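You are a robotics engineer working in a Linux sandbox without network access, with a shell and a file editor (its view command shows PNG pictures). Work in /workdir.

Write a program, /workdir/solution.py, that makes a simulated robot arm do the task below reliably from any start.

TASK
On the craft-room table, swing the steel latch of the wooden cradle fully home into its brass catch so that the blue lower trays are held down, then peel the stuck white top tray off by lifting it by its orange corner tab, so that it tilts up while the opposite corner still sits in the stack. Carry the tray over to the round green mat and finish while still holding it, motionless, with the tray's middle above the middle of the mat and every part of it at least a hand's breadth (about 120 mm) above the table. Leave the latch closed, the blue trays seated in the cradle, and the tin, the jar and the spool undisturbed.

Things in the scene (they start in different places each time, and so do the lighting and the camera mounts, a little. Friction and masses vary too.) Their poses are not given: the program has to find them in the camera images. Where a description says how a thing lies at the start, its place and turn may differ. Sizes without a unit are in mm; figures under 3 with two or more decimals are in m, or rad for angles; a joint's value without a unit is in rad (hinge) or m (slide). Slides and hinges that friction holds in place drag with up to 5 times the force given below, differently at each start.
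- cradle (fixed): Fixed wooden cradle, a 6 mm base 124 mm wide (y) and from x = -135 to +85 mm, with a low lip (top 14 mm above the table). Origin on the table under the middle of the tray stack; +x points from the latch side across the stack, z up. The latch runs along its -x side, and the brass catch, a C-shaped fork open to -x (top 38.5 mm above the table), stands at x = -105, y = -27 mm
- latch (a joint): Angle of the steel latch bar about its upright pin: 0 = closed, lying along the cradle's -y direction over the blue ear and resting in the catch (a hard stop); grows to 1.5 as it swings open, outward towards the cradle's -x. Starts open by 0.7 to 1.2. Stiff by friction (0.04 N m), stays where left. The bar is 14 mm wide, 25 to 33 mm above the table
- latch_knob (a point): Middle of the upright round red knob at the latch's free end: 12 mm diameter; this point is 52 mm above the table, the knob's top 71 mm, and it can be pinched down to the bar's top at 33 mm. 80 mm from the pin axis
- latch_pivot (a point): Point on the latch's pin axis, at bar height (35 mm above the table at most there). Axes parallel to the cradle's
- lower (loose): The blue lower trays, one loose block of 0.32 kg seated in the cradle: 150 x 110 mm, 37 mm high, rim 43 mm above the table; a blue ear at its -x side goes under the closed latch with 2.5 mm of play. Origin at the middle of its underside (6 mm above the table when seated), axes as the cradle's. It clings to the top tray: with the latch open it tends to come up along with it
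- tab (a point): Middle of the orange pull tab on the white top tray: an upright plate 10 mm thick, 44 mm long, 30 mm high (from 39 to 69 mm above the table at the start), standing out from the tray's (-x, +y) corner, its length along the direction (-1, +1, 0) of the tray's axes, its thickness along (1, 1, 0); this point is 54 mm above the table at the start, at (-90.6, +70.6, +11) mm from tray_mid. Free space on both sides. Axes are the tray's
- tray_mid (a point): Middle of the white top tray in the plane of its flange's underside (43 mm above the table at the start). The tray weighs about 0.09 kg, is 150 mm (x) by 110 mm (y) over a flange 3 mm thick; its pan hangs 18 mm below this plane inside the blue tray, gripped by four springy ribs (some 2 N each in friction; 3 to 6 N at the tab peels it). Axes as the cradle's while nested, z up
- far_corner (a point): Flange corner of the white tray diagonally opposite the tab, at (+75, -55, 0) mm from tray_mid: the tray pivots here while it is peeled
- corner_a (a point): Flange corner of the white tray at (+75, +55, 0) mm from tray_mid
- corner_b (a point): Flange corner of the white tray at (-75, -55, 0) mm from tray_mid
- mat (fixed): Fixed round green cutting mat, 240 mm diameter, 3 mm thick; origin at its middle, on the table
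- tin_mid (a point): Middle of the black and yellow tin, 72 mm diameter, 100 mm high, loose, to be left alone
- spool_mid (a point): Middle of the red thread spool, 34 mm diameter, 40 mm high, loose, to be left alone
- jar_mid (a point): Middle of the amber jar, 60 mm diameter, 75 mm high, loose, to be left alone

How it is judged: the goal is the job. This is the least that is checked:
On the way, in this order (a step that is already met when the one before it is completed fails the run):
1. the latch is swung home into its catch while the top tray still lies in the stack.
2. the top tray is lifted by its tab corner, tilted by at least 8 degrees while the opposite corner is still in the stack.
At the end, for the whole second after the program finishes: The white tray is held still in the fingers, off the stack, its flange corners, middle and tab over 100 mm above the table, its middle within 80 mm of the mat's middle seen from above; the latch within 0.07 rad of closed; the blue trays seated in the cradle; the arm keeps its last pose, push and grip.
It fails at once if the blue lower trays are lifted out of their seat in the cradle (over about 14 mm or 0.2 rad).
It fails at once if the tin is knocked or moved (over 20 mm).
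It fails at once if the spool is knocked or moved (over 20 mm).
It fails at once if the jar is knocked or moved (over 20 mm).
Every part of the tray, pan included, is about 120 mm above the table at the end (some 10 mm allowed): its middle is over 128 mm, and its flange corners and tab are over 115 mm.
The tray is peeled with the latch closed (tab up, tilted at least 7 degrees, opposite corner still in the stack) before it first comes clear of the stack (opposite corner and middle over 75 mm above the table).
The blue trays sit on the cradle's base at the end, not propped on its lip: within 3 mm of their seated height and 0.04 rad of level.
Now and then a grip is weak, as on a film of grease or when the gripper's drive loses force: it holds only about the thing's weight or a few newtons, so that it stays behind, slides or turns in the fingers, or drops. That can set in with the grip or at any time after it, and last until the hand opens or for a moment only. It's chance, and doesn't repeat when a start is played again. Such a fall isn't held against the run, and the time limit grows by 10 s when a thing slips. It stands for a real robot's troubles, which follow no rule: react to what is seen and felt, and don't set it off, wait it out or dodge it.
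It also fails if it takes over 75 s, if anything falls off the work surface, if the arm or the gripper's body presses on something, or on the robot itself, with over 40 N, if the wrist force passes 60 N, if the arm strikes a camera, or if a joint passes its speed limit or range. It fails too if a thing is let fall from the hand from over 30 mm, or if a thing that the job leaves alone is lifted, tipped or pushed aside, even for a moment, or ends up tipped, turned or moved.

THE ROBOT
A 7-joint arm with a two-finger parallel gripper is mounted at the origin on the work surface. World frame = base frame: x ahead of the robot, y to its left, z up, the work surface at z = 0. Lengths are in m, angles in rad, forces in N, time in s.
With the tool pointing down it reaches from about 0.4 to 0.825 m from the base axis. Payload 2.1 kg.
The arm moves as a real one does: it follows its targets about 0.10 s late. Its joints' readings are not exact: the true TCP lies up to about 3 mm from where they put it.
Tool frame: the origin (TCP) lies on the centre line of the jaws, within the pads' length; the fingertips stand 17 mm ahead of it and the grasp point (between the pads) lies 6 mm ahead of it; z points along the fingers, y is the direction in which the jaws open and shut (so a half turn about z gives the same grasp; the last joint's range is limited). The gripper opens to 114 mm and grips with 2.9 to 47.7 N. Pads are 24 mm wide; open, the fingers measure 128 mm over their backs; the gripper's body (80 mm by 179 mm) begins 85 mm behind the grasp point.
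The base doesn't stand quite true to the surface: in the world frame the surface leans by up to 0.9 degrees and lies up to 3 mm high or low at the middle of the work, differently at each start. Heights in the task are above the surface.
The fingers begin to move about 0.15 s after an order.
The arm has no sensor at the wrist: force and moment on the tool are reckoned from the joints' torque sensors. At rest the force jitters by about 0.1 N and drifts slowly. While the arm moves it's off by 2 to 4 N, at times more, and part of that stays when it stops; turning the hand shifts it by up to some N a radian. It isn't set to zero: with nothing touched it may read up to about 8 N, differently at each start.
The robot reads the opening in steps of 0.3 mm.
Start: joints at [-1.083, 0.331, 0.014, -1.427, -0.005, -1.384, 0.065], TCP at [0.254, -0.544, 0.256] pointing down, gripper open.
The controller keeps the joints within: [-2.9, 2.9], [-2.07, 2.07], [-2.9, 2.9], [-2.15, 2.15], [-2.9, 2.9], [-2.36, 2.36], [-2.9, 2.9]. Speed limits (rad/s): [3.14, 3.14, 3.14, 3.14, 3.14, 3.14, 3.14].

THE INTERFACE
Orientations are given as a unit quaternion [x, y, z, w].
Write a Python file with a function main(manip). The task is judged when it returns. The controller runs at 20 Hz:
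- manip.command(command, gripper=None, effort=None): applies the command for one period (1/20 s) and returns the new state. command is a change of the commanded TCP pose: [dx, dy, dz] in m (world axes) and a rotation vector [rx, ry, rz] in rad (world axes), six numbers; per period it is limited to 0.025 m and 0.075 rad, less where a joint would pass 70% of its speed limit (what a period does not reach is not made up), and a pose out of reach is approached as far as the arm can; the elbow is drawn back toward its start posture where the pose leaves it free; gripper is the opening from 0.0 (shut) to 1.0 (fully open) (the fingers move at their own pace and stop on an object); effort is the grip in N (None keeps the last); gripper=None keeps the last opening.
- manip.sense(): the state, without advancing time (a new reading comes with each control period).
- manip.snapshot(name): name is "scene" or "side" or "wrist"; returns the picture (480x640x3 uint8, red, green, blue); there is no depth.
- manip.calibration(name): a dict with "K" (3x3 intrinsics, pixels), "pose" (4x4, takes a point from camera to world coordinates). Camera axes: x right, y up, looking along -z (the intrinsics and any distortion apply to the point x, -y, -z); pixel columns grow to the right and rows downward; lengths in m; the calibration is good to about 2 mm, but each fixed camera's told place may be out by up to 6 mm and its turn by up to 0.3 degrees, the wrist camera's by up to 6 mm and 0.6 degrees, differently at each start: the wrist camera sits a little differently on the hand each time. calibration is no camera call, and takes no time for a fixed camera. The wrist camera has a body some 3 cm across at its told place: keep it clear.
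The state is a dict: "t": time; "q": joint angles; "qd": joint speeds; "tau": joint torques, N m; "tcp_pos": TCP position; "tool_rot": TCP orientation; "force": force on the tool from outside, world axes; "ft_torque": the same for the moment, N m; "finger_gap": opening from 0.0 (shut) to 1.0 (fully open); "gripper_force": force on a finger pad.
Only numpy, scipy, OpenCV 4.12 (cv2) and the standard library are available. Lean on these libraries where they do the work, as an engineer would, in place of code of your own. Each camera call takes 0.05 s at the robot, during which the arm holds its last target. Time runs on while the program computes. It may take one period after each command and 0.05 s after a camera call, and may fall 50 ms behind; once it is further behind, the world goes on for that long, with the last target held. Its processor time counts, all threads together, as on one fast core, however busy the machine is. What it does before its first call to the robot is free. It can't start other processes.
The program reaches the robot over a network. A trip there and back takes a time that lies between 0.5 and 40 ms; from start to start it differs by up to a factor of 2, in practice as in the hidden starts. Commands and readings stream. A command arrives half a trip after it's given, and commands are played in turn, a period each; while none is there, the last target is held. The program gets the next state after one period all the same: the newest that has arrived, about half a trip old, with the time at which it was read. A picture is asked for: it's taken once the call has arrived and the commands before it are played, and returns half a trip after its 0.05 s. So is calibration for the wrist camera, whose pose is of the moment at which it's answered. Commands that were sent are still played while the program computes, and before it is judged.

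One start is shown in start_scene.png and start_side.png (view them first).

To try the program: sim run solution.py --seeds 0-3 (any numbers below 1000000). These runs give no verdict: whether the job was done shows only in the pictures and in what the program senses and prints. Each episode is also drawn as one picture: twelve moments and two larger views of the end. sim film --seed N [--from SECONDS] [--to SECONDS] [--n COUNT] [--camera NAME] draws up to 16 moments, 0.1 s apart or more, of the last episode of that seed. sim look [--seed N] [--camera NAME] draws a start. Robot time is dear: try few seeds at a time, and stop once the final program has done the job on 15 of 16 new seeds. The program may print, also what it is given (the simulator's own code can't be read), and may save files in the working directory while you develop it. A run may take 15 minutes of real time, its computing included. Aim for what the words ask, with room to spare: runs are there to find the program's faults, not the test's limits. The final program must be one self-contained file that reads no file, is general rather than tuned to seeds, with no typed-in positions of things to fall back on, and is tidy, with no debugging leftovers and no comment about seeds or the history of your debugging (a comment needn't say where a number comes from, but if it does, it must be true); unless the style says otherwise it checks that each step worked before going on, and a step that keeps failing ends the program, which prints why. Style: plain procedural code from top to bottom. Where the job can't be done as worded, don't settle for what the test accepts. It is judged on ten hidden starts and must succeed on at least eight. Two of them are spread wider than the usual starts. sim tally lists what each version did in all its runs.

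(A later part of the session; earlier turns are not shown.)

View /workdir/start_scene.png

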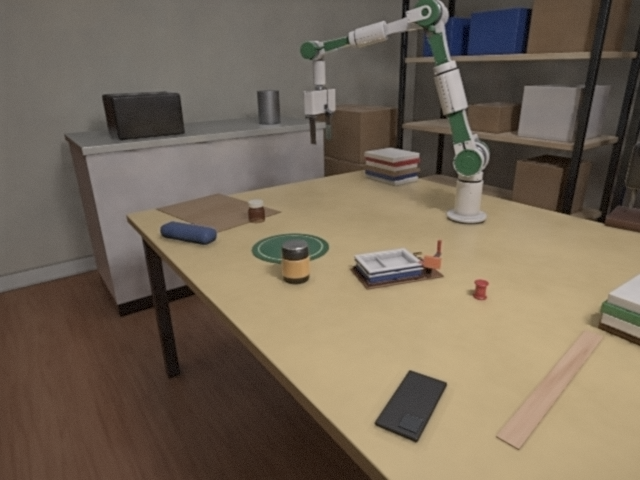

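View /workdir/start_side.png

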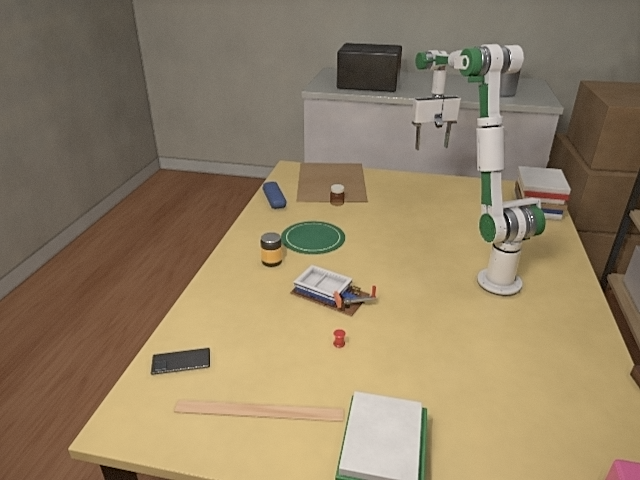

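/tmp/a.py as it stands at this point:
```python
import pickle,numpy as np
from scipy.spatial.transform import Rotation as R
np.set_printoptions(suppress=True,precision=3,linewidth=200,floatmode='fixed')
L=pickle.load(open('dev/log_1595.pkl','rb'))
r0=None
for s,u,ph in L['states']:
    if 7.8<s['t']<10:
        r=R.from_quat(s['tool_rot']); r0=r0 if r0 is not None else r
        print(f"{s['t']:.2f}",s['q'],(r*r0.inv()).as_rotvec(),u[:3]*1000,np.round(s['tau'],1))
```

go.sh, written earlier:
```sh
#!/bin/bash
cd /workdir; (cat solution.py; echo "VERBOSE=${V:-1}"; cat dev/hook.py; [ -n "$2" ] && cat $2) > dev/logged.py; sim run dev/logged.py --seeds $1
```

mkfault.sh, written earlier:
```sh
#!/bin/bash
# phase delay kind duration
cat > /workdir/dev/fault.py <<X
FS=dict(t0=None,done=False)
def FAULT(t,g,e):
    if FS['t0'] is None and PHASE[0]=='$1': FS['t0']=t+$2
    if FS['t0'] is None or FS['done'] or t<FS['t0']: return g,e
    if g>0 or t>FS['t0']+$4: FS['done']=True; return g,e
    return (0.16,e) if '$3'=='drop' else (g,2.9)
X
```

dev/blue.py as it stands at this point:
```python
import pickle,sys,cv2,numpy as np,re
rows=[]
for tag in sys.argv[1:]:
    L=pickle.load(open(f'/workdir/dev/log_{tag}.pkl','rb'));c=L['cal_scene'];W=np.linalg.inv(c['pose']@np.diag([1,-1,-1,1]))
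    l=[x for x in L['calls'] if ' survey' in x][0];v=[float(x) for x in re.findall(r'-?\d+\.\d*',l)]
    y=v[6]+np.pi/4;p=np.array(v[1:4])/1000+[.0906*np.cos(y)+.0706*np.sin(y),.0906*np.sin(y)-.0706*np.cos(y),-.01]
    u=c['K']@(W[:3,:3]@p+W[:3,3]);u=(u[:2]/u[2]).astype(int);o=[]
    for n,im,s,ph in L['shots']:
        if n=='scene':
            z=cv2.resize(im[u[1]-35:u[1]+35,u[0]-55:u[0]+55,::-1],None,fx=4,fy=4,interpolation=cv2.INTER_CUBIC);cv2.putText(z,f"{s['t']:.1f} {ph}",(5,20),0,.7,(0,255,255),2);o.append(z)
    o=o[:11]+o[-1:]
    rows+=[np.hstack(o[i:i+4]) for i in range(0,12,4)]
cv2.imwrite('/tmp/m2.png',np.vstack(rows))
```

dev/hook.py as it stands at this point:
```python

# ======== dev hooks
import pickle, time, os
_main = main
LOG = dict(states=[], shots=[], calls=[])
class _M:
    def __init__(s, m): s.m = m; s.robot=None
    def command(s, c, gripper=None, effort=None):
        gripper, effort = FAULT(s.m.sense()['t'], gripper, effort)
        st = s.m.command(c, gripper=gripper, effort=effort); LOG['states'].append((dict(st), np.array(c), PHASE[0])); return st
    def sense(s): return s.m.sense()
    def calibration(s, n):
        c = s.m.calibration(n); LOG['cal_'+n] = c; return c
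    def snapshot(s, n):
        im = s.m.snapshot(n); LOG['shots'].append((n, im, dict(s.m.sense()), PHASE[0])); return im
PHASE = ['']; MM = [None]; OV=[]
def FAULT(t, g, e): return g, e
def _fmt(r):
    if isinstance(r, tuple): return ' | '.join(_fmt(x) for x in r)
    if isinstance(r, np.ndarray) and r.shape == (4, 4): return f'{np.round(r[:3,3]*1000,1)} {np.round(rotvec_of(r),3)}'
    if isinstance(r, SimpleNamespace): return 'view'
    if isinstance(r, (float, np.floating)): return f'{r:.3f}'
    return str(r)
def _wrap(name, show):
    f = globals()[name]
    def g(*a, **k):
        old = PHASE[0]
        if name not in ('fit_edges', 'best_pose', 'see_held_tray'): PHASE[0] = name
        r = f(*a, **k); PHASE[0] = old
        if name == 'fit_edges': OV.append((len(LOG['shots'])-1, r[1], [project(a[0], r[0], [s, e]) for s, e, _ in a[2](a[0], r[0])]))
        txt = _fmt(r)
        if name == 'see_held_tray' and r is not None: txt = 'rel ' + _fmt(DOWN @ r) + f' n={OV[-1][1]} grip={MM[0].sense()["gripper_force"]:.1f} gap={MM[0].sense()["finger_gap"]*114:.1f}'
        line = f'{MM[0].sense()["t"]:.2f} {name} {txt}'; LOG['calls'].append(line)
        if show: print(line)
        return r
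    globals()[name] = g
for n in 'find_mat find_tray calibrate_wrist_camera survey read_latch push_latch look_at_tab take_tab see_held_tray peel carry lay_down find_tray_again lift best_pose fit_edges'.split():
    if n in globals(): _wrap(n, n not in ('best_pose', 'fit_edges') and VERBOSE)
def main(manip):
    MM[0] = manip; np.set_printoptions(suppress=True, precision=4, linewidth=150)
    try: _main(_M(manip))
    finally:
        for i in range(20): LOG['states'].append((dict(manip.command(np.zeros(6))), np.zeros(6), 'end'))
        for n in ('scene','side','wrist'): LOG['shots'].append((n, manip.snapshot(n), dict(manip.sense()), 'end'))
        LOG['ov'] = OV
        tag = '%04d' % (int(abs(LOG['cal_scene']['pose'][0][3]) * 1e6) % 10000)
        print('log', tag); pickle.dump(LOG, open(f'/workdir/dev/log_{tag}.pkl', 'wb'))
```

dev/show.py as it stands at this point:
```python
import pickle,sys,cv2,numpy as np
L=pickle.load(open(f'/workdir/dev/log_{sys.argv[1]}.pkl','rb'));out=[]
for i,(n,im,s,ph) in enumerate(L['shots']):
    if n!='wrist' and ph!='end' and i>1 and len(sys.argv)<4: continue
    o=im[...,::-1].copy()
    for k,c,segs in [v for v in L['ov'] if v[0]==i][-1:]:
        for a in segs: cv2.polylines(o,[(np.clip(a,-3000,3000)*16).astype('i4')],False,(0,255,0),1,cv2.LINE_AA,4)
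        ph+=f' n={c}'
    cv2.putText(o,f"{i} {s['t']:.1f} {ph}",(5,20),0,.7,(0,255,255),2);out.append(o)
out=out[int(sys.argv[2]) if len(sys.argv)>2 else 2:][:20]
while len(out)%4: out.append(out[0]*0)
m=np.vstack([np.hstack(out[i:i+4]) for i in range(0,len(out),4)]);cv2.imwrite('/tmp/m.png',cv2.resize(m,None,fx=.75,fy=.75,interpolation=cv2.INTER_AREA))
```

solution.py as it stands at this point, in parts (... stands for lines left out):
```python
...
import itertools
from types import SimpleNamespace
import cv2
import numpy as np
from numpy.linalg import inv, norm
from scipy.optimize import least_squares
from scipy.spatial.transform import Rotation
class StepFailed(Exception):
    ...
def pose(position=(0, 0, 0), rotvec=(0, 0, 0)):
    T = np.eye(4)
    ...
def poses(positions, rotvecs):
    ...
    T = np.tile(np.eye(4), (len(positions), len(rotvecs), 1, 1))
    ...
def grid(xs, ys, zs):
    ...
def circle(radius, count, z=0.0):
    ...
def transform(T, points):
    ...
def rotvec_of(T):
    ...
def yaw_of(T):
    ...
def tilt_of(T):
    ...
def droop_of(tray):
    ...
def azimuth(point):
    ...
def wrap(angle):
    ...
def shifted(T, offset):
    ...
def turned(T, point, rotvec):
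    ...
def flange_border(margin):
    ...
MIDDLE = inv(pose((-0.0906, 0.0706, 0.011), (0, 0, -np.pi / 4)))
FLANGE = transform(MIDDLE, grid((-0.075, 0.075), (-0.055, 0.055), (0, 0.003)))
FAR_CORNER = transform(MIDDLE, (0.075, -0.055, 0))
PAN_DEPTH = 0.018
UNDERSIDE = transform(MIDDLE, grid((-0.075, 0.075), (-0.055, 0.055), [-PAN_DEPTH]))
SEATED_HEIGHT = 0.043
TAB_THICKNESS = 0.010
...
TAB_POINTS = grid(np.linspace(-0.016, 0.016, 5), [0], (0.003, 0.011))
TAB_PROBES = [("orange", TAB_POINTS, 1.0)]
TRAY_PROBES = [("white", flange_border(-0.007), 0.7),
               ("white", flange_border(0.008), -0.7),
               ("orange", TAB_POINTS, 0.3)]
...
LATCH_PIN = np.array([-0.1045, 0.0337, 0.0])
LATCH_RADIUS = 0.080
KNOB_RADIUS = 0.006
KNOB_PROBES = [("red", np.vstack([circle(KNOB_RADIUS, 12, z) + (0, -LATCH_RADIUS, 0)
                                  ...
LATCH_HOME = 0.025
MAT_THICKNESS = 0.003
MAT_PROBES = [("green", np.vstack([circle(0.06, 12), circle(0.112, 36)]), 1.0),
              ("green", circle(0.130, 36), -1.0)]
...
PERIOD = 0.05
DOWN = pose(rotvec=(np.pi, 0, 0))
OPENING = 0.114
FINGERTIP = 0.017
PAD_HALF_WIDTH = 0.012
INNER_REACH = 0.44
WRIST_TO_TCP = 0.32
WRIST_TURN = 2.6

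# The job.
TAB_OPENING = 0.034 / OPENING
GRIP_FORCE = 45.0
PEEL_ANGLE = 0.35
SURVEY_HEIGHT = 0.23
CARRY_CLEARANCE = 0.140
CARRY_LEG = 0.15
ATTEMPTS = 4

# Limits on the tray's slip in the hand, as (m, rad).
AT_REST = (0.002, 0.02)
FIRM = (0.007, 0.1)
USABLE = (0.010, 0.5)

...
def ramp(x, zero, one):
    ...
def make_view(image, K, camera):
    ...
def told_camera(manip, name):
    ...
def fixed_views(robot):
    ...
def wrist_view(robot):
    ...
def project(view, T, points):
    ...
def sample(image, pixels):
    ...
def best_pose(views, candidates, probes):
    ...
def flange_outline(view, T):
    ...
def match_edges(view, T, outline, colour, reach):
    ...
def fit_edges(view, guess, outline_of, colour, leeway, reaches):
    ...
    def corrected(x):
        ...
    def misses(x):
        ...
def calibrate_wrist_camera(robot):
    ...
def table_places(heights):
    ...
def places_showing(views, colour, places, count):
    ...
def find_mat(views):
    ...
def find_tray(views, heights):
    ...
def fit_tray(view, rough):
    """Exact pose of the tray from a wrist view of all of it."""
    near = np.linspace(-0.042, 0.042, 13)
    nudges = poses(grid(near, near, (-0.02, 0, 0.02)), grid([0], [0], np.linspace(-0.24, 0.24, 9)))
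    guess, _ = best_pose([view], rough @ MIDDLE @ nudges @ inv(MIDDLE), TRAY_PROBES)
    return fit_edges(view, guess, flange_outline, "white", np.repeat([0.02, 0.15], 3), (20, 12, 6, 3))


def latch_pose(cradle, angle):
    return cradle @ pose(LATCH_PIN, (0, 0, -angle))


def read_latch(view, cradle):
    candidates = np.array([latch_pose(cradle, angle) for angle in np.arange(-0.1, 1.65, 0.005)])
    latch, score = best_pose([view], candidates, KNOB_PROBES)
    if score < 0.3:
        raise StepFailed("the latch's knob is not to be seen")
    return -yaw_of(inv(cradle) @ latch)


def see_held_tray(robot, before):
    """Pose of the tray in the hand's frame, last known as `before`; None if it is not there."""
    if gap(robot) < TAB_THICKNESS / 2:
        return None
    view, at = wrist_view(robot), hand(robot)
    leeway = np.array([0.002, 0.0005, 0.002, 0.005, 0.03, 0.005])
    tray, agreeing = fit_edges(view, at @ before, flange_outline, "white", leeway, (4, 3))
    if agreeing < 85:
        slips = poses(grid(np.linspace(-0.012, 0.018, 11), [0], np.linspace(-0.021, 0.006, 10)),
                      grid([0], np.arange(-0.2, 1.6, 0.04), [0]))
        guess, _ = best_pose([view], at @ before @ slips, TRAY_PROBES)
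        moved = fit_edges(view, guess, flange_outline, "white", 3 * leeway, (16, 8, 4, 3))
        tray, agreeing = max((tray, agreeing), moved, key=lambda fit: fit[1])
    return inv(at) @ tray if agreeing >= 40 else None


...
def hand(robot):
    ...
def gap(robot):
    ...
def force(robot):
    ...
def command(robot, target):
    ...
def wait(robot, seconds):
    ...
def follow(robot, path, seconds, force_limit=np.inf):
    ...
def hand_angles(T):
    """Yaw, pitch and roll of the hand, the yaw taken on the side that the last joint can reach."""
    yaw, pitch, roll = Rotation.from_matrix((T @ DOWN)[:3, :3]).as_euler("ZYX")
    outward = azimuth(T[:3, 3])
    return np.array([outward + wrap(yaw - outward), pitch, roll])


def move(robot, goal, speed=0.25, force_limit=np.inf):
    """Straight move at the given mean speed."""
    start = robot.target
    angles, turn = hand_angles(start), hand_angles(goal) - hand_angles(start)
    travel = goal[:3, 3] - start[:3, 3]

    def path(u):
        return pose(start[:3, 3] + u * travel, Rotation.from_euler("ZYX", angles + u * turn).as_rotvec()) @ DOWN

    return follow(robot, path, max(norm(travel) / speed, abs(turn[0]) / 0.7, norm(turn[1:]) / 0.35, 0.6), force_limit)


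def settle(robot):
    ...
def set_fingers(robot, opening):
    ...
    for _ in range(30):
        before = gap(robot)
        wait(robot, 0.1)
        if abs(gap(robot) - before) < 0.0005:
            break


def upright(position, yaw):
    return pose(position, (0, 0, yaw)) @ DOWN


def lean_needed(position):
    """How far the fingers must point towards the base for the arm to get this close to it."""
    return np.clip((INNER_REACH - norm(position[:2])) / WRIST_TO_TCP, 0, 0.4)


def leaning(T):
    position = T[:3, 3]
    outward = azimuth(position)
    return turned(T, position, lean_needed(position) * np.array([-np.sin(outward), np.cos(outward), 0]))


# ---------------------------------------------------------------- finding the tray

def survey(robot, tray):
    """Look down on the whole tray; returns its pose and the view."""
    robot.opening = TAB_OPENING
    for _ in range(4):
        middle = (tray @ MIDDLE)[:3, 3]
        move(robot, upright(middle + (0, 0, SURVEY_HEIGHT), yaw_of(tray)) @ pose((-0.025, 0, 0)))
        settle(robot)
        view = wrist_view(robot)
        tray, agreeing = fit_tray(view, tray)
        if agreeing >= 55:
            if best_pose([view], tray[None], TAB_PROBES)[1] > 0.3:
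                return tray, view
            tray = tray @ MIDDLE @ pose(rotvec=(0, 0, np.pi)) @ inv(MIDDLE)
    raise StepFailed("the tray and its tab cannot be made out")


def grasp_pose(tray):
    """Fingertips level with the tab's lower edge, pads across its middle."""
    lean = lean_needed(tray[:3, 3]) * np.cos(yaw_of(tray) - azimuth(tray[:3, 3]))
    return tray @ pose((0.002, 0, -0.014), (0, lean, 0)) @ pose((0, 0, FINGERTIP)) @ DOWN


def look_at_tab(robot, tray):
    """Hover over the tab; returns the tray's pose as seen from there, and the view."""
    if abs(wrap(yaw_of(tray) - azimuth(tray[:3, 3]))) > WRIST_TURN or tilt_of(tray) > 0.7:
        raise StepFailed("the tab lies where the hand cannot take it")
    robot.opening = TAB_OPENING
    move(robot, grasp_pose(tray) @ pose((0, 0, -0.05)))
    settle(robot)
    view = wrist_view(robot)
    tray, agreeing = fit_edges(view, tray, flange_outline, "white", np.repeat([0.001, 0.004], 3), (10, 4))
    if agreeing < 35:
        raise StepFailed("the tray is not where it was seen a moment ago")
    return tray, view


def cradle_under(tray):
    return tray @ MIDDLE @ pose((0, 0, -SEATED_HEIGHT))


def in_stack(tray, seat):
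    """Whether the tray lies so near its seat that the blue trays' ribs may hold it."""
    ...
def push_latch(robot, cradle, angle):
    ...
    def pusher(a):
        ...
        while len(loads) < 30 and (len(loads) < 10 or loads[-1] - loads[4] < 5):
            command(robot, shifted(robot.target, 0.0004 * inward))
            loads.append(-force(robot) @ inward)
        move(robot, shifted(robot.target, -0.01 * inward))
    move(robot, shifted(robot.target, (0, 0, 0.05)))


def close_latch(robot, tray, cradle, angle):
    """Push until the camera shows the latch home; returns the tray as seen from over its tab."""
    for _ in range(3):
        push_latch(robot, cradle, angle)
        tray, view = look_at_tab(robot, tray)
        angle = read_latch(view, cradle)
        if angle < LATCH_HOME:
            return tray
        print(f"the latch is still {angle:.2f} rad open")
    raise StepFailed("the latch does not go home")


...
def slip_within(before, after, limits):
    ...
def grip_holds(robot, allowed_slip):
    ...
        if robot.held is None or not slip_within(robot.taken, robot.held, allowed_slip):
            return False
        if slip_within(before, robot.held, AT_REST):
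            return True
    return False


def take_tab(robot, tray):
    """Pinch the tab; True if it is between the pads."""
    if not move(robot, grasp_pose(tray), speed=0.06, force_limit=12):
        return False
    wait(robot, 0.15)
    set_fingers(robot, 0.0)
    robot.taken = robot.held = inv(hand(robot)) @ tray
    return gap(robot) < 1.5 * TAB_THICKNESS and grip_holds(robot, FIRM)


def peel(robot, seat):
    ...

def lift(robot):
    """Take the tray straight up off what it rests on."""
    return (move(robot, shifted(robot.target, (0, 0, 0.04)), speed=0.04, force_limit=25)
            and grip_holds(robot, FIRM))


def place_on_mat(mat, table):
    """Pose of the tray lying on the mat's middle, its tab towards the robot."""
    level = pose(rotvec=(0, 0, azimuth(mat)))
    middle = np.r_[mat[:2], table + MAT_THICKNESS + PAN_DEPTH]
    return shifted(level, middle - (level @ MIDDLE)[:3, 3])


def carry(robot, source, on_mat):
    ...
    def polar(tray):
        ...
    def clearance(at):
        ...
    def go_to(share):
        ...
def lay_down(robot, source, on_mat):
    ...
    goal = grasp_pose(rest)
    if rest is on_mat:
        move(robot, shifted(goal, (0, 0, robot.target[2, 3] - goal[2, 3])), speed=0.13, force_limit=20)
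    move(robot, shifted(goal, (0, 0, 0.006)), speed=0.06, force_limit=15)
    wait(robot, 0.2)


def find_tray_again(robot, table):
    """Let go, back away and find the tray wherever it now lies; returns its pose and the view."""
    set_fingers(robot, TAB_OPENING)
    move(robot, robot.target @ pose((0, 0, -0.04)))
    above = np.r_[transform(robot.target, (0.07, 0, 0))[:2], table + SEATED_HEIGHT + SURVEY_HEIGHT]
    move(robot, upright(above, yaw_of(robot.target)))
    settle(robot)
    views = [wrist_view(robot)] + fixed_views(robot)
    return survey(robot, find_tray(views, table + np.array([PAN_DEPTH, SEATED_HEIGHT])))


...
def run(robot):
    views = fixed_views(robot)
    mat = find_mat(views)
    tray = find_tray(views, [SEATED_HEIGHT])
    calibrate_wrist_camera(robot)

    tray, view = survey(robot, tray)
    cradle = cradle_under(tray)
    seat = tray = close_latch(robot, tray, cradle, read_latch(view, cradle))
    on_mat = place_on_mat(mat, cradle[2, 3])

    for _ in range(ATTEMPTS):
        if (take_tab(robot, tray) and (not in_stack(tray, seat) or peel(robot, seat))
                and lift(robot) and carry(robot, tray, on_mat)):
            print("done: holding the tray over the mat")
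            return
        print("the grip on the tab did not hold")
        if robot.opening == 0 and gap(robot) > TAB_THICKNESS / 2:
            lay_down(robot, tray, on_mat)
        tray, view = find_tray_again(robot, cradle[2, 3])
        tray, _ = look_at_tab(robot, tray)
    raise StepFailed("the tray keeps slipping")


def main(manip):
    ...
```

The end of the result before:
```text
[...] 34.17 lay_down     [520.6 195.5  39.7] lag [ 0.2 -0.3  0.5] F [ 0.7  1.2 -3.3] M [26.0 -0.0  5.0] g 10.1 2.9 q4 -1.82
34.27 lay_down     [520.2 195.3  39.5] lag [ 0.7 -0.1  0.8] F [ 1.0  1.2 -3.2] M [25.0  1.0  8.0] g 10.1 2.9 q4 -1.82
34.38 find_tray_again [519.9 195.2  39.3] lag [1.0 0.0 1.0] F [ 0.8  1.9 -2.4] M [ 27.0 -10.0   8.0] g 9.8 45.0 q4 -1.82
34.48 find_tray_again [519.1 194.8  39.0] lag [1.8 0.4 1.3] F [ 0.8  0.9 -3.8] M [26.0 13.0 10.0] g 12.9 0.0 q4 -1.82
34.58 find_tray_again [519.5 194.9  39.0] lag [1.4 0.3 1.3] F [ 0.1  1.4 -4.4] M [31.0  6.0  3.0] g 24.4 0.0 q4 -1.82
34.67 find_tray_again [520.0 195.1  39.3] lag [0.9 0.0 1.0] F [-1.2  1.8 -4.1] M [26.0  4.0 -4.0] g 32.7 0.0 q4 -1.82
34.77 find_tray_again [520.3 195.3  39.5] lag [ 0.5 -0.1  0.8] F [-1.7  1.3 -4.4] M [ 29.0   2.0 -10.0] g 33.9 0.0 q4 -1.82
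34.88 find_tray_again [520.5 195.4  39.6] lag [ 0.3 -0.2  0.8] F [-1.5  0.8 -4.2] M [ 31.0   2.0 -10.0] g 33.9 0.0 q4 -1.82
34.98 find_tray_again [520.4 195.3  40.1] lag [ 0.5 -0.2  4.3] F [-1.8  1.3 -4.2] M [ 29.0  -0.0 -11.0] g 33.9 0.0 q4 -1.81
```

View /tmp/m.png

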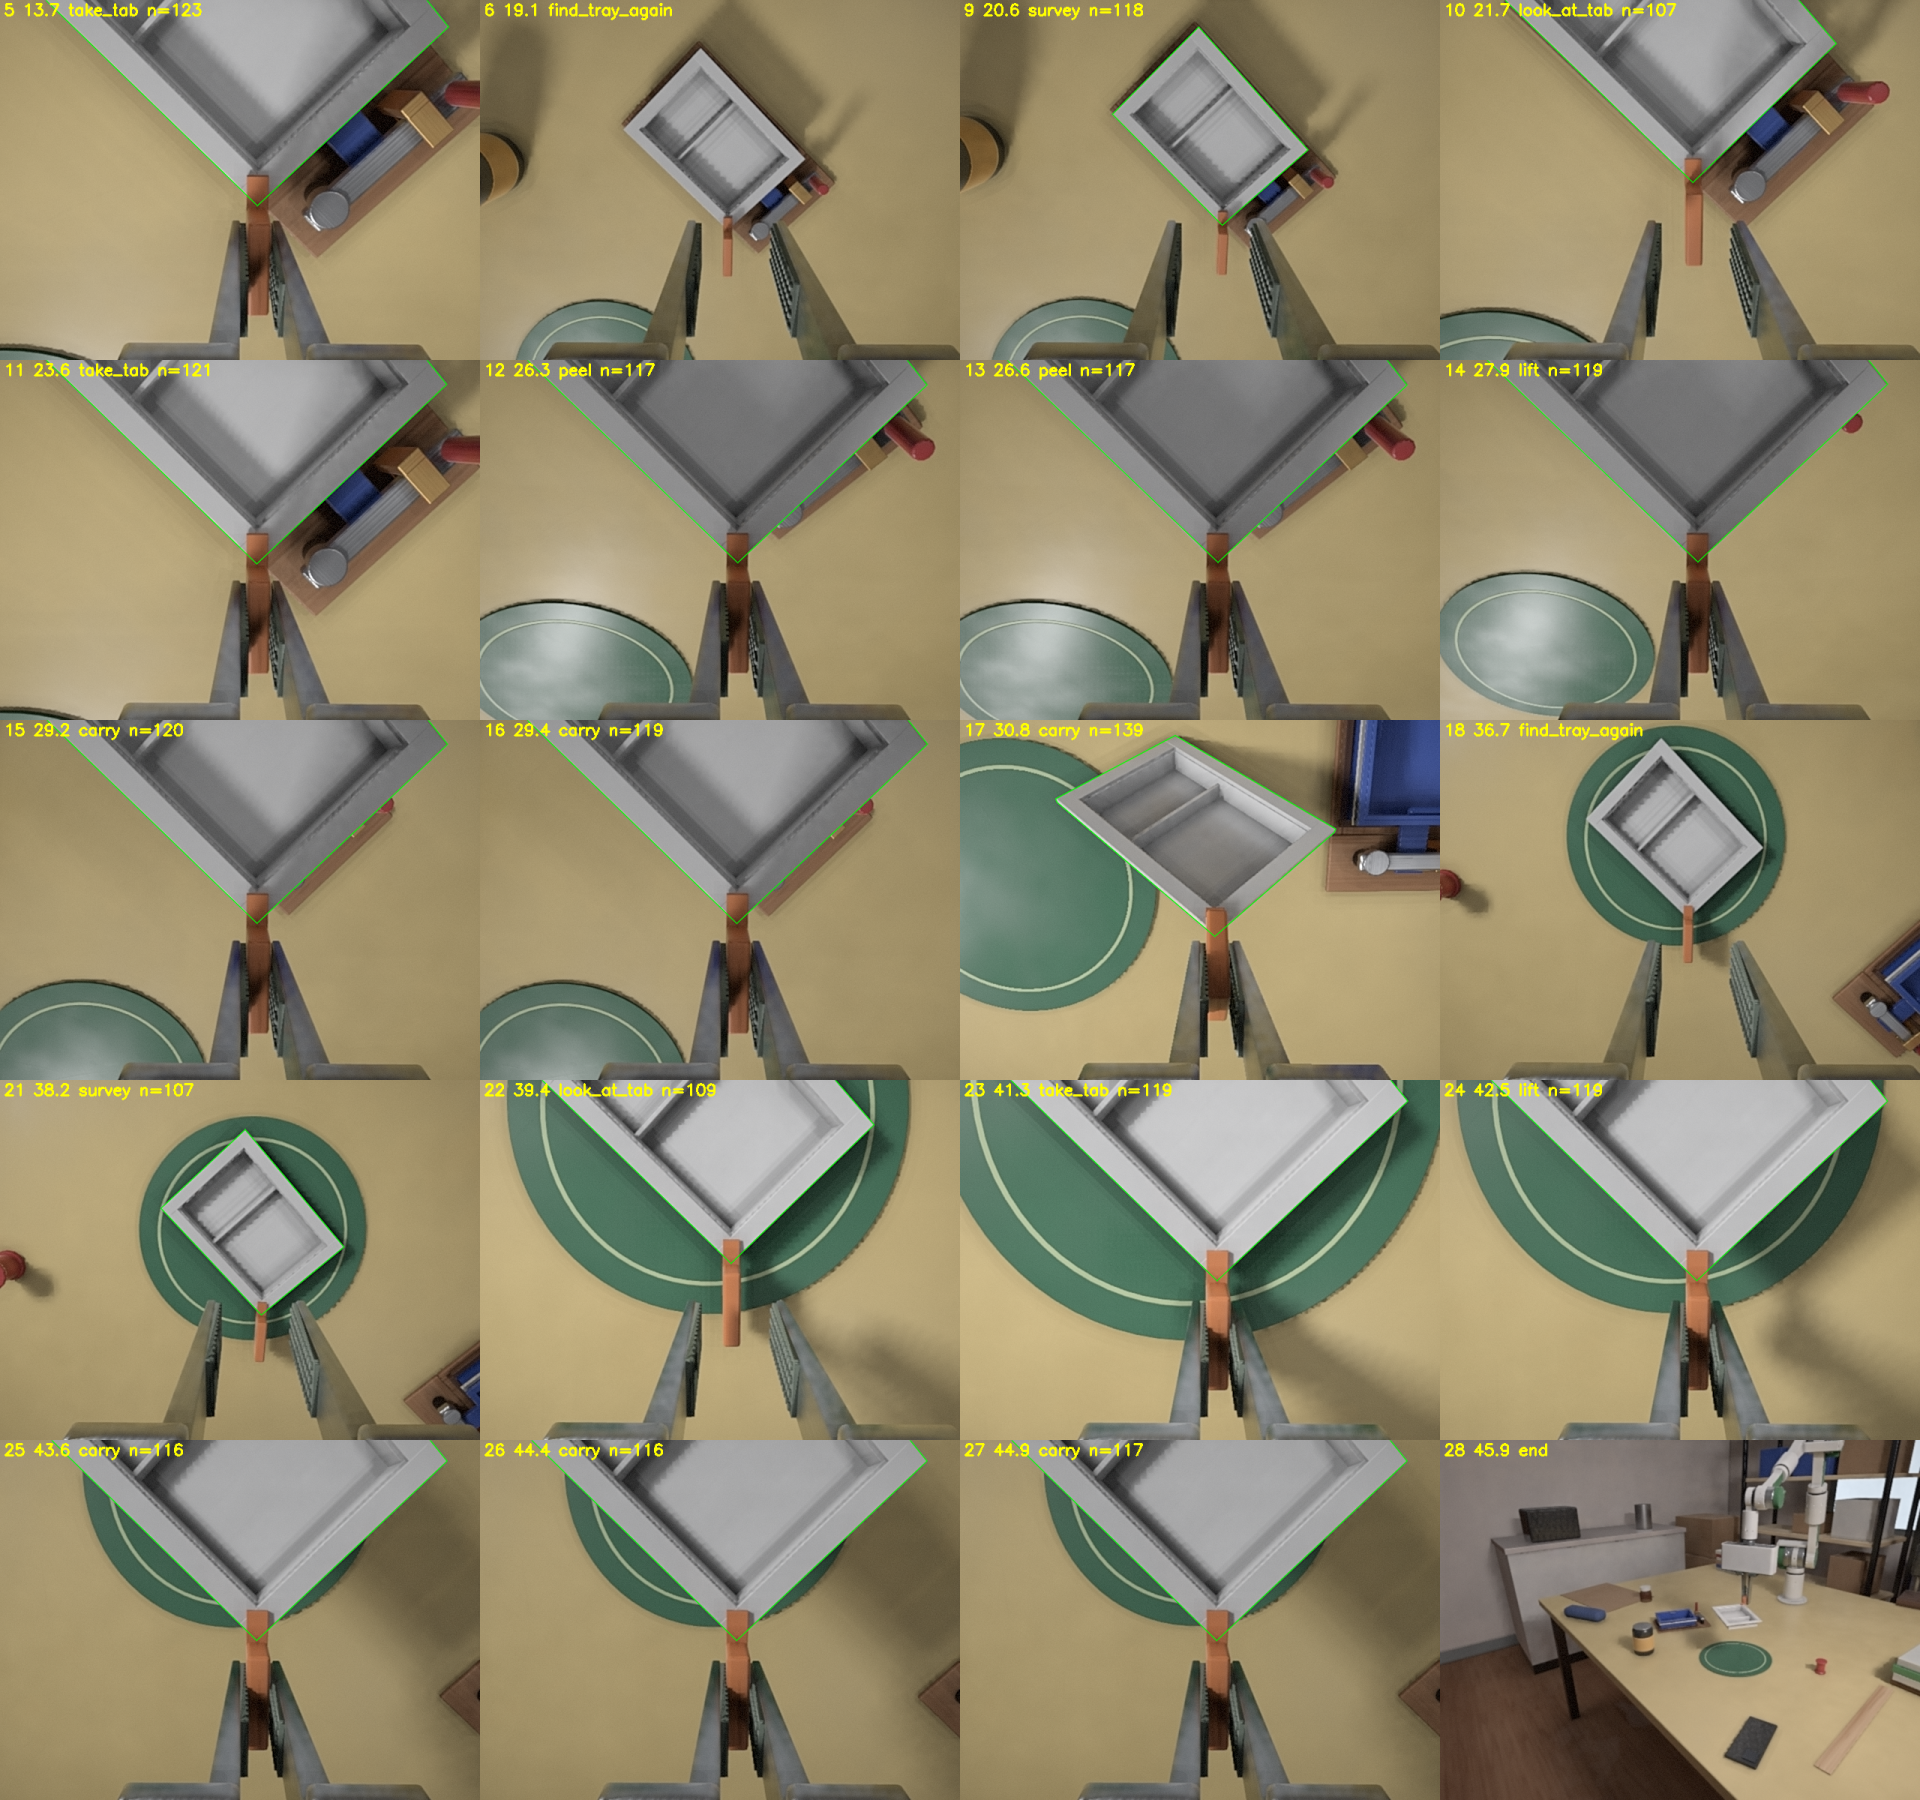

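```bash
cd /workdir; sed -e 's/o=o\[:11\]+o\[-1:\]/o=o[:1]+o[9:15]+o[-1:]/; s/range(0,12,4)/range(0,8,4)/' dev/blue.py > dev/blue2.py; python3 dev/blue2.py 0580 1834
```

View /tmp/m2.png

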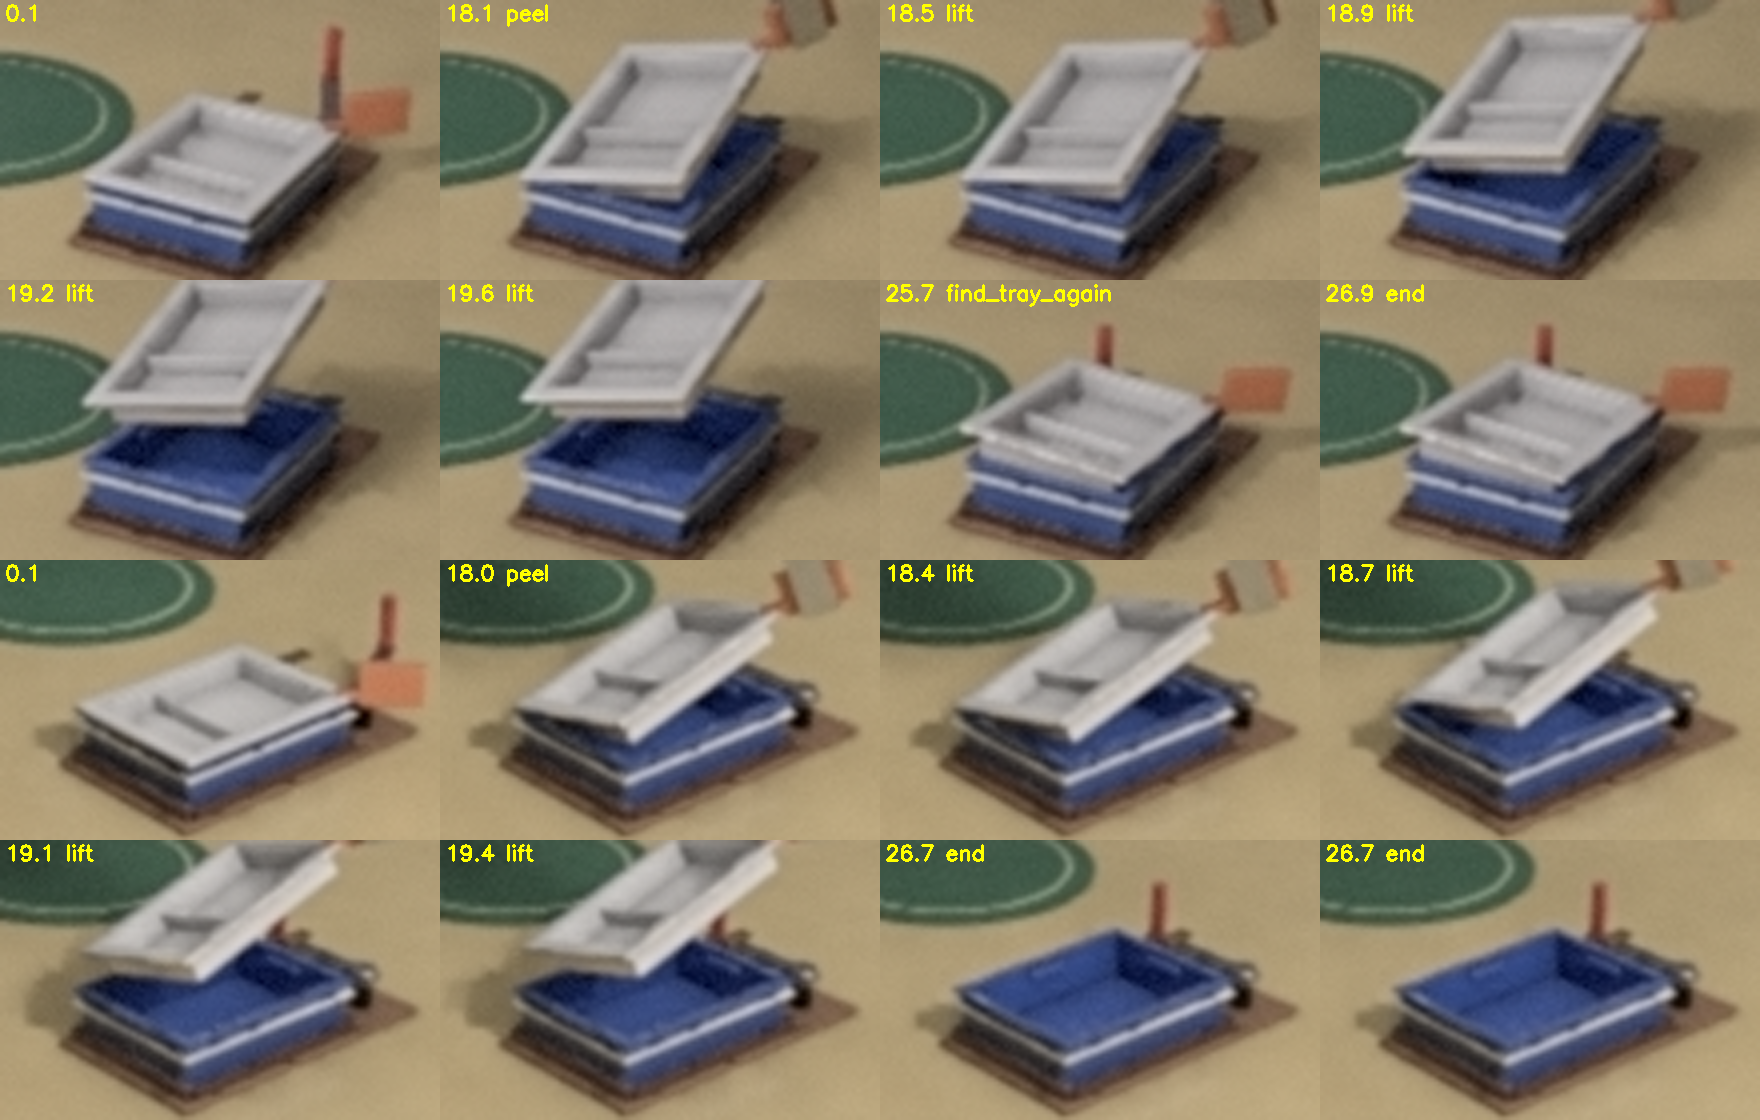

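```bash
cd /workdir; python3 - <<'E'
s=open('/workdir/solution.py').read()
def rep(a,b):
    global s
    assert a in s,a
    s=s.replace(a,b)
def between(a,b,new):
    global s
    i=s.index(a);j=s.index(b,i);s=s[:i]+new+s[j:]
rep("PEEL_ANGLE = 0.35","PEEL_ANGLE = 0.38");rep("ATTEMPTS = 4","ATTEMPTS = 5");rep("speed=0.25, force","speed=0.2, force")
rep('''    """Exact pose of the tray from a wrist view of all of it."""''','''    """Exact pose of the tray, level or not, from a wrist view of all of it; as `fit_edges`."""''')
rep('''    return fit_edges(view, guess, flange_outline, "white", np.repeat([0.02, 0.15], 3), (20, 12, 6, 3))
''','''    tilts = np.vstack([(0, 0, 0), circle(0.3, 4)])
    return max((fit_edges(view, guess @ MIDDLE @ pose(rotvec=tilt) @ inv(MIDDLE), flange_outline, "white",
                          np.repeat([0.03, 0.2], 3), (20, 12, 6, 3)) for tilt in tilts),
               key=lambda fit: fit[1])
''')
between("def read_latch","def see_held_tray",'''def read_latch(view, cradle):
    """The latch's angle, or None if its knob is hidden."""
    candidates = np.array([latch_pose(cradle, angle) for angle in np.arange(-0.1, 1.65, 0.005)])
    latch, score = best_pose([view], candidates, KNOB_PROBES)
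    return -yaw_of(inv(cradle) @ latch) if score > 0.35 else None


''')
between("def survey(","def grasp_pose",'''def view_from(robot, place):
    robot.opening = TAB_OPENING
    move(robot, place)
    settle(robot)
    return wrist_view(robot)


def high_over(tray):
    """Hand pose from which the wrist camera sees the whole tray and, if it is seated, the latch."""
    return pose((tray @ MIDDLE)[:3, 3], (0, 0, yaw_of(tray))) @ pose((-0.025, 0, SURVEY_HEIGHT)) @ DOWN


def survey(robot, tray):
    """Look down on the whole tray; returns its pose and the view."""
    for _ in range(4):
        view = view_from(robot, high_over(tray))
        tray, agreeing = fit_tray(view, tray)
        if agreeing >= 60:
            if best_pose([view], tray[None], TAB_PROBES)[1] > 0.3:
                return tray, view
            tray = tray @ MIDDLE @ pose(rotvec=(0, 0, np.pi)) @ inv(MIDDLE)
    raise StepFailed("the tray and its tab cannot be made out")


''')
between("def look_at_tab","def cradle_under",'''def over_tab(tray):
    return grasp_pose(tray) @ pose((0, 0, -0.05))


def look_at_tab(robot, tray):
    """Hover over the tab; returns the tray's pose as seen from there, or None if it has gone."""
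    if abs(wrap(yaw_of(tray) - azimuth(tray[:3, 3]))) > WRIST_TURN or tilt_of(tray) > 0.7:
        raise StepFailed("the tab lies where the hand cannot take it")
    view = view_from(robot, over_tab(tray))
    tray, agreeing = fit_edges(view, tray, flange_outline, "white", np.repeat([0.0015, 0.006], 3), (10, 4))
    return tray if agreeing >= 40 else None


''')
between("def upright(","def lean_needed","")
between("def close_latch","# ------",'''def close_latch(robot, seat, angle):
    """Push until the camera shows the latch home."""
    cradle = cradle_under(seat)
    for _ in range(3):
        if angle is None:
            raise StepFailed("the latch's knob is not to be seen")
        push_latch(robot, cradle, angle)
        angle = read_latch(view_from(robot, over_tab(seat)), cradle)
        if angle is not None and angle < LATCH_HOME:
            return
    raise StepFailed("the latch does not go home")


''')
between("def take_tab","def place_on_mat",'''def grip_is_firm(robot):
    """Whether the pads press as ordered and the tray has not moved in them."""
    return grip_holds(robot, FIRM) and robot.manip.sense()["gripper_force"] > 0.8 * GRIP_FORCE


def take_tab(robot, tray):
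    """Pinch the tab, a little higher if something is in the way; True if it is firmly held."""
    goal = grasp_pose(tray)
    move(robot, goal, speed=0.06, force_limit=12)
    if norm((robot.target - goal)[:3, 3]) > 0.014:
        return False
    wait(robot, 0.15)
    set_fingers(robot, 0.0)
    robot.taken = robot.held = inv(hand(robot)) @ tray
    return gap(robot) < 1.5 * TAB_THICKNESS and grip_is_firm(robot)


def peel(robot):
    """Raise the tab on an arc about the far corner; True if the tray came up with it."""
    start, tray = robot.target, robot.target @ robot.taken
    corner = transform(tray, FAR_CORNER)
    swing = max(PEEL_ANGLE - droop_of(tray), 0) * tray[:3, 1]
    return follow(robot, lambda u: turned(start, corner, u * swing), 2.5, force_limit=25) and grip_is_firm(robot)


def lift(robot):
    """Take the tray straight up off what it rests on."""
    return move(robot, shifted(robot.target, (0, 0, 0.04)), speed=0.04, force_limit=25) and grip_is_firm(robot)


''')
between("def find_tray_again","def main",'''def start_over(robot, seat):
    """Let go, see that the latch is still home and find the tray wherever it now lies."""
    cradle = cradle_under(seat)
    set_fingers(robot, TAB_OPENING)
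    move(robot, robot.target @ pose((0, 0, -0.06)), speed=0.08)
    view = view_from(robot, high_over(seat))
    tray = find_tray([view] + fixed_views(robot), cradle[2, 3] + np.array([PAN_DEPTH, SEATED_HEIGHT]))
    angle = read_latch(view, cradle)
    if angle is not None and angle > 2 * LATCH_HOME:
        close_latch(robot, seat, angle)
    return survey(robot, tray)[0]


# ---------------------------------------------------------------- the job

def run(robot):
    views = fixed_views(robot)
    mat = find_mat(views)
    tray = find_tray(views, [SEATED_HEIGHT])
    calibrate_wrist_camera(robot)

    seat, view = survey(robot, tray)
    cradle = cradle_under(seat)
    on_mat = place_on_mat(mat, cradle[2, 3])
    close_latch(robot, seat, read_latch(view, cradle))

    for attempt in range(ATTEMPTS):
        tray = look_at_tab(robot, start_over(robot, seat) if attempt else seat)
        if tray is None:
            print("the tray is not where it was seen a moment ago")
            continue
        if (take_tab(robot, tray) and (not in_stack(tray, seat) or peel(robot))
                and lift(robot) and carry(robot, tray, on_mat)):
            print("done: holding the tray over the mat")
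            return
        print("the grip on the tab did not hold")
        if robot.opening == 0 and gap(robot) > TAB_THICKNESS / 2:
            lay_down(robot, tray, on_mat)
    raise StepFailed(f"the tray could not be taken and held in {ATTEMPTS} attempts")


''')
open('/workdir/solution.py','w').write(s)
h=open('/workdir/dev/hook.py').read().replace('find_tray_again','start_over')
h=h.replace("        txt = _fmt(r)\n","        txt = _fmt(r)\n        if name == 'best_pose': SC[0] = r[1]\n        if name in ('find_mat','find_tray','read_latch','survey'): txt += f' score={SC[0]:.2f}'\n        if name in ('survey','look_at_tab','calibrate_wrist_camera'): txt += f' n={[o[1] for o in OV if o[0]==OV[-1][0]]}'\n").replace("OV=[]","OV=[]; SC=[0]")
open('/workdir/dev/hook.py','w').write(h)
p=open('/workdir/dev/show.py').read().replace("[v for v in L['ov'] if v[0]==i][-1:]","sorted([v for v in L['ov'] if v[0]==i],key=lambda v:v[1])[-1:]")
open('/workdir/dev/show.py','w').write(p)
E
dev/mkfault.sh carry 2.1 drop 0.4; dev/go.sh 5 dev/fault.py;  dev/mkfault.sh carry 0.3 weak 99; dev/go.sh 6 dev/fault.py
```

```text
seed 5: ran (65.45 s, 1.89 s of it while the program computed)
  peaks (forces smoothed over 0.04 s; joint_speed as a share of its limit): {'wrist_N': 30.89, 'joint_speed': 0.43}
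  printed:
    0.10 find_mat [ 0.54  -0.1    0.003] score=0.65
    0.22 find_tray [453.  335.3  54. ] [ 0.    0.   -0.96] score=0.59
    0.28 calibrate_wrist_camera None n=[38]
    5.13 survey [455.9 334.2  57. ] [-0.001  0.001 -0.98 ] | view score=1.00 n=[109, 109, 109, 110, 110]
    5.13 read_latch 0.675 score=0.50
    12.08 push_latch None
    13.63 read_latch 0.025 score=0.65
    19.43 push_latch None
    20.98 read_latch 0.025 score=0.67
    26.73 push_latch None
    28.28 read_latch 0.020 score=0.67
    29.34 look_at_tab [455.5 334.5  55.6] [ 0.002  0.003 -0.98 ] n=[96]
    31.14 see_held_tray rel [-2.   0.1 -3.7] [-0.001  0.    -0.005] n=109 grip=44.9 gap=9.8
    31.14 take_tab True
    33.89 see_held_tray rel [-1.9  0.4 -3.8] [-0.002 -0.001 -0.007] n=109 grip=44.9 gap=9.8
    33.89 peel True
    35.19 see_held_tray rel [-1.8  0.7 -4.1] [-0.002 -0.005 -0.009] n=109 grip=44.9 gap=9.8
    35.19 lift True
    36.54 see_held_tray rel [-1.8  0.6 -3.4] [-0.002  0.004 -0.008] n=110 grip=44.9 gap=9.8
    38.11 see_held_tray rel [ 15.8   0.1 -24.2] [-0.     0.331 -0.017] n=67 grip=0.0 gap=0.9
    38.11 carry False
    the grip on the tab did not hold
    40.98 find_tray [489.4 180.6  31.8] [ 0.     0.    -0.785] score=0.41
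    40.98 read_latch 0.005 score=0.57
    42.27 survey [483.7 179.6  30.6] [ 0.009  0.008 -0.716] | view score=1.00 n=[109, 109, 109, 110, 109]
    42.27 start_over [483.7 179.6  30.6] [ 0.009  0.008 -0.716]
    43.67 look_at_tab [483.3 180.2  30.1] [ 0.01   0.009 -0.716] n=[97]
    44.23 take_tab False
    the grip on the tab did not hold
    47.26 find_tray [489.4 180.6  31.8] [ 0.     0.    -0.785] score=0.41
    47.26 read_latch 0.040 score=0.56
    48.52 survey [483.6 179.5  31.2] [ 0.015  0.013 -0.715] | view score=1.00 n=[109, 109, 109, 109, 109]
    48.52 start_over [483.6 179.5  31.2] [ 0.015  0.013 -0.715]
    49.92 look_at_tab [483.4 180.   30.9] [ 0.016  0.013 -0.716] n=[97]
    50.47 take_tab False
    the grip on the tab did not hold
    53.48 find_tray [489.4 180.6  31.8] [ 0.     0.    -0.785] score=0.42
    53.48 read_latch 0.010 score=0.56
    54.74 survey [483.7 179.5  31.2] [ 0.013  0.013 -0.716] | view score=1.00 n=[109, 109, 109, 109, 109]
    54.74 start_over [483.7 179.5  31.2] [ 0.013  0.013 -0.716]
    56.14 look_at_tab [483.4 180.1  30.8] [ 0.014  0.014 -0.716] n=[97]
    56.69 take_tab False
    the grip on the tab did not hold
    59.67 find_tray [489.4 180.6  31.8] [ 0.     0.    -0.785] score=0.42
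    59.67 read_latch 0.005 score=0.55
    60.97 survey [483.7 179.5  31.3] [ 0.015  0.014 -0.716] | view score=1.00 n=[109, 109, 109, 109, 109]
    60.97 start_over [483.7 179.5  31.3] [ 0.015  0.014 -0.716]
    62.37 look_at_tab [483.4 180.   31. ] [ 0.015  0.015 -0.716] n=[97]
    62.92 take_tab False
    the grip on the tab did not hold
    stopped: the tray could not be taken and held in 5 attempts
    log 7927
seed 5 drawn, picture: /workdir/pics/film_8_5.png
1 run
seed 6: ran (49.7 s, 1.11 s of it while the program computed)
  peaks (forces smoothed over 0.04 s; joint_speed as a share of its limit): {'wrist_N': 8.96, 'joint_speed': 0.49}
  printed:
    0.10 find_mat [0.58  0.25  0.003] score=0.78
    0.23 find_tray [543.    5.3  54. ] [ 0.    0.   -0.96] score=0.64
    0.28 calibrate_wrist_camera None n=[44]
    3.85 survey [536.3   2.9  58.1] [-0.004  0.015 -0.892] | view score=0.87 n=[111, 112, 112, 111, 111]
    3.85 read_latch 0.880 score=0.44
    11.20 push_latch None
    12.75 read_latch -0.010 score=0.58
    13.80 look_at_tab [536.2   3.4  56.7] [-0.002  0.017 -0.892] n=[104]
    15.60 see_held_tray rel [-1.8  0.1 -3.7] [-0.    -0.006 -0.001] n=118 grip=8.3 gap=10.1
    15.60 take_tab False
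    the grip on the tab did not hold
    16.40 lay_down None
    19.48 find_tray [533.    5.3  56.6] [ 0.    0.   -0.96] score=0.63
    19.48 read_latch 0.010 score=0.50
    20.62 survey [534.6   2.2  60.7] [-0.014  0.017 -0.892] | view score=0.90 n=[113, 112, 113, 113, 113]
    20.62 start_over [534.6   2.2  60.7] [-0.014  0.017 -0.892]
    22.02 look_at_tab [534.1   2.6  59.3] [-0.011  0.02  -0.893] n=[104]
    23.88 see_held_tray rel [-0.9  0.3 -2.3] [ 0.003 -0.     0.   ] n=118 grip=45.0 gap=9.8
    23.88 take_tab True
    26.63 see_held_tray rel [-0.5  0.1 -2.7] [ 0.003  0.    -0.003] n=101 grip=45.0 gap=9.8
    26.63 peel True
    27.93 see_held_tray rel [-0.1  0.3 -1.7] [ 0.003  0.011 -0.001] n=113 grip=45.0 gap=9.8
    27.93 lift True
    29.28 see_held_tray rel [ 2.7 -1.  -6.4] [ 0.011  0.769 -0.004] n=134 grip=2.9 gap=10.1
    29.28 carry False
    the grip on the tab did not hold
    31.43 lay_down None
    34.48 find_tray [543.   -4.7  56.6] [ 0.    0.   -0.96] score=0.51
    34.48 read_latch 0.010 score=0.48
    35.64 survey [536.9  -0.3  57.7] [-0.14  -0.072 -0.89 ] | view score=0.36 n=[116, 116, 116, 116, 115]
    35.64 start_over [536.9  -0.3  57.7] [-0.14  -0.072 -0.89 ]
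    37.09 look_at_tab [536.5   0.2  56.2] [-0.137 -0.069 -0.89 ] n=[104]
    38.94 see_held_tray rel [-0.9  0.3 -1.2] [0.003 0.007 0.001] n=119 grip=44.9 gap=9.8
    38.94 take_tab True
    41.69 see_held_tray rel [ 0.1  0.3 -0.5] [0.002 0.02  0.   ] n=112 grip=44.9 gap=9.8
    41.69 peel True
    42.99 see_held_tray rel [ 0.2  0.3 -0. ] [0.002 0.025 0.001] n=117 grip=44.9 gap=9.8
    42.99 lift True
    44.39 see_held_tray rel [-0.7  0.1 -0.5] [0.003 0.02  0.001] n=114 grip=44.9 gap=9.8
    45.60 see_held_tray rel [-0.7  0.4 -1. ] [0.003 0.008 0.001] n=117 grip=44.9 gap=9.8
    46.80 see_held_tray rel [-0.5  0.7 -1.4] [0.003 0.007 0.   ] n=117 grip=44.9 gap=9.8
    47.25 see_held_tray rel [-0.5  0.7 -1.4] [0.003 0.006 0.   ] n=117 grip=44.9 gap=9.8
    47.25 carry True
    done: holding the tray over the mat
    log 8949
seed 6 drawn, picture: /workdir/pics/film_9_6.png
1 run
```

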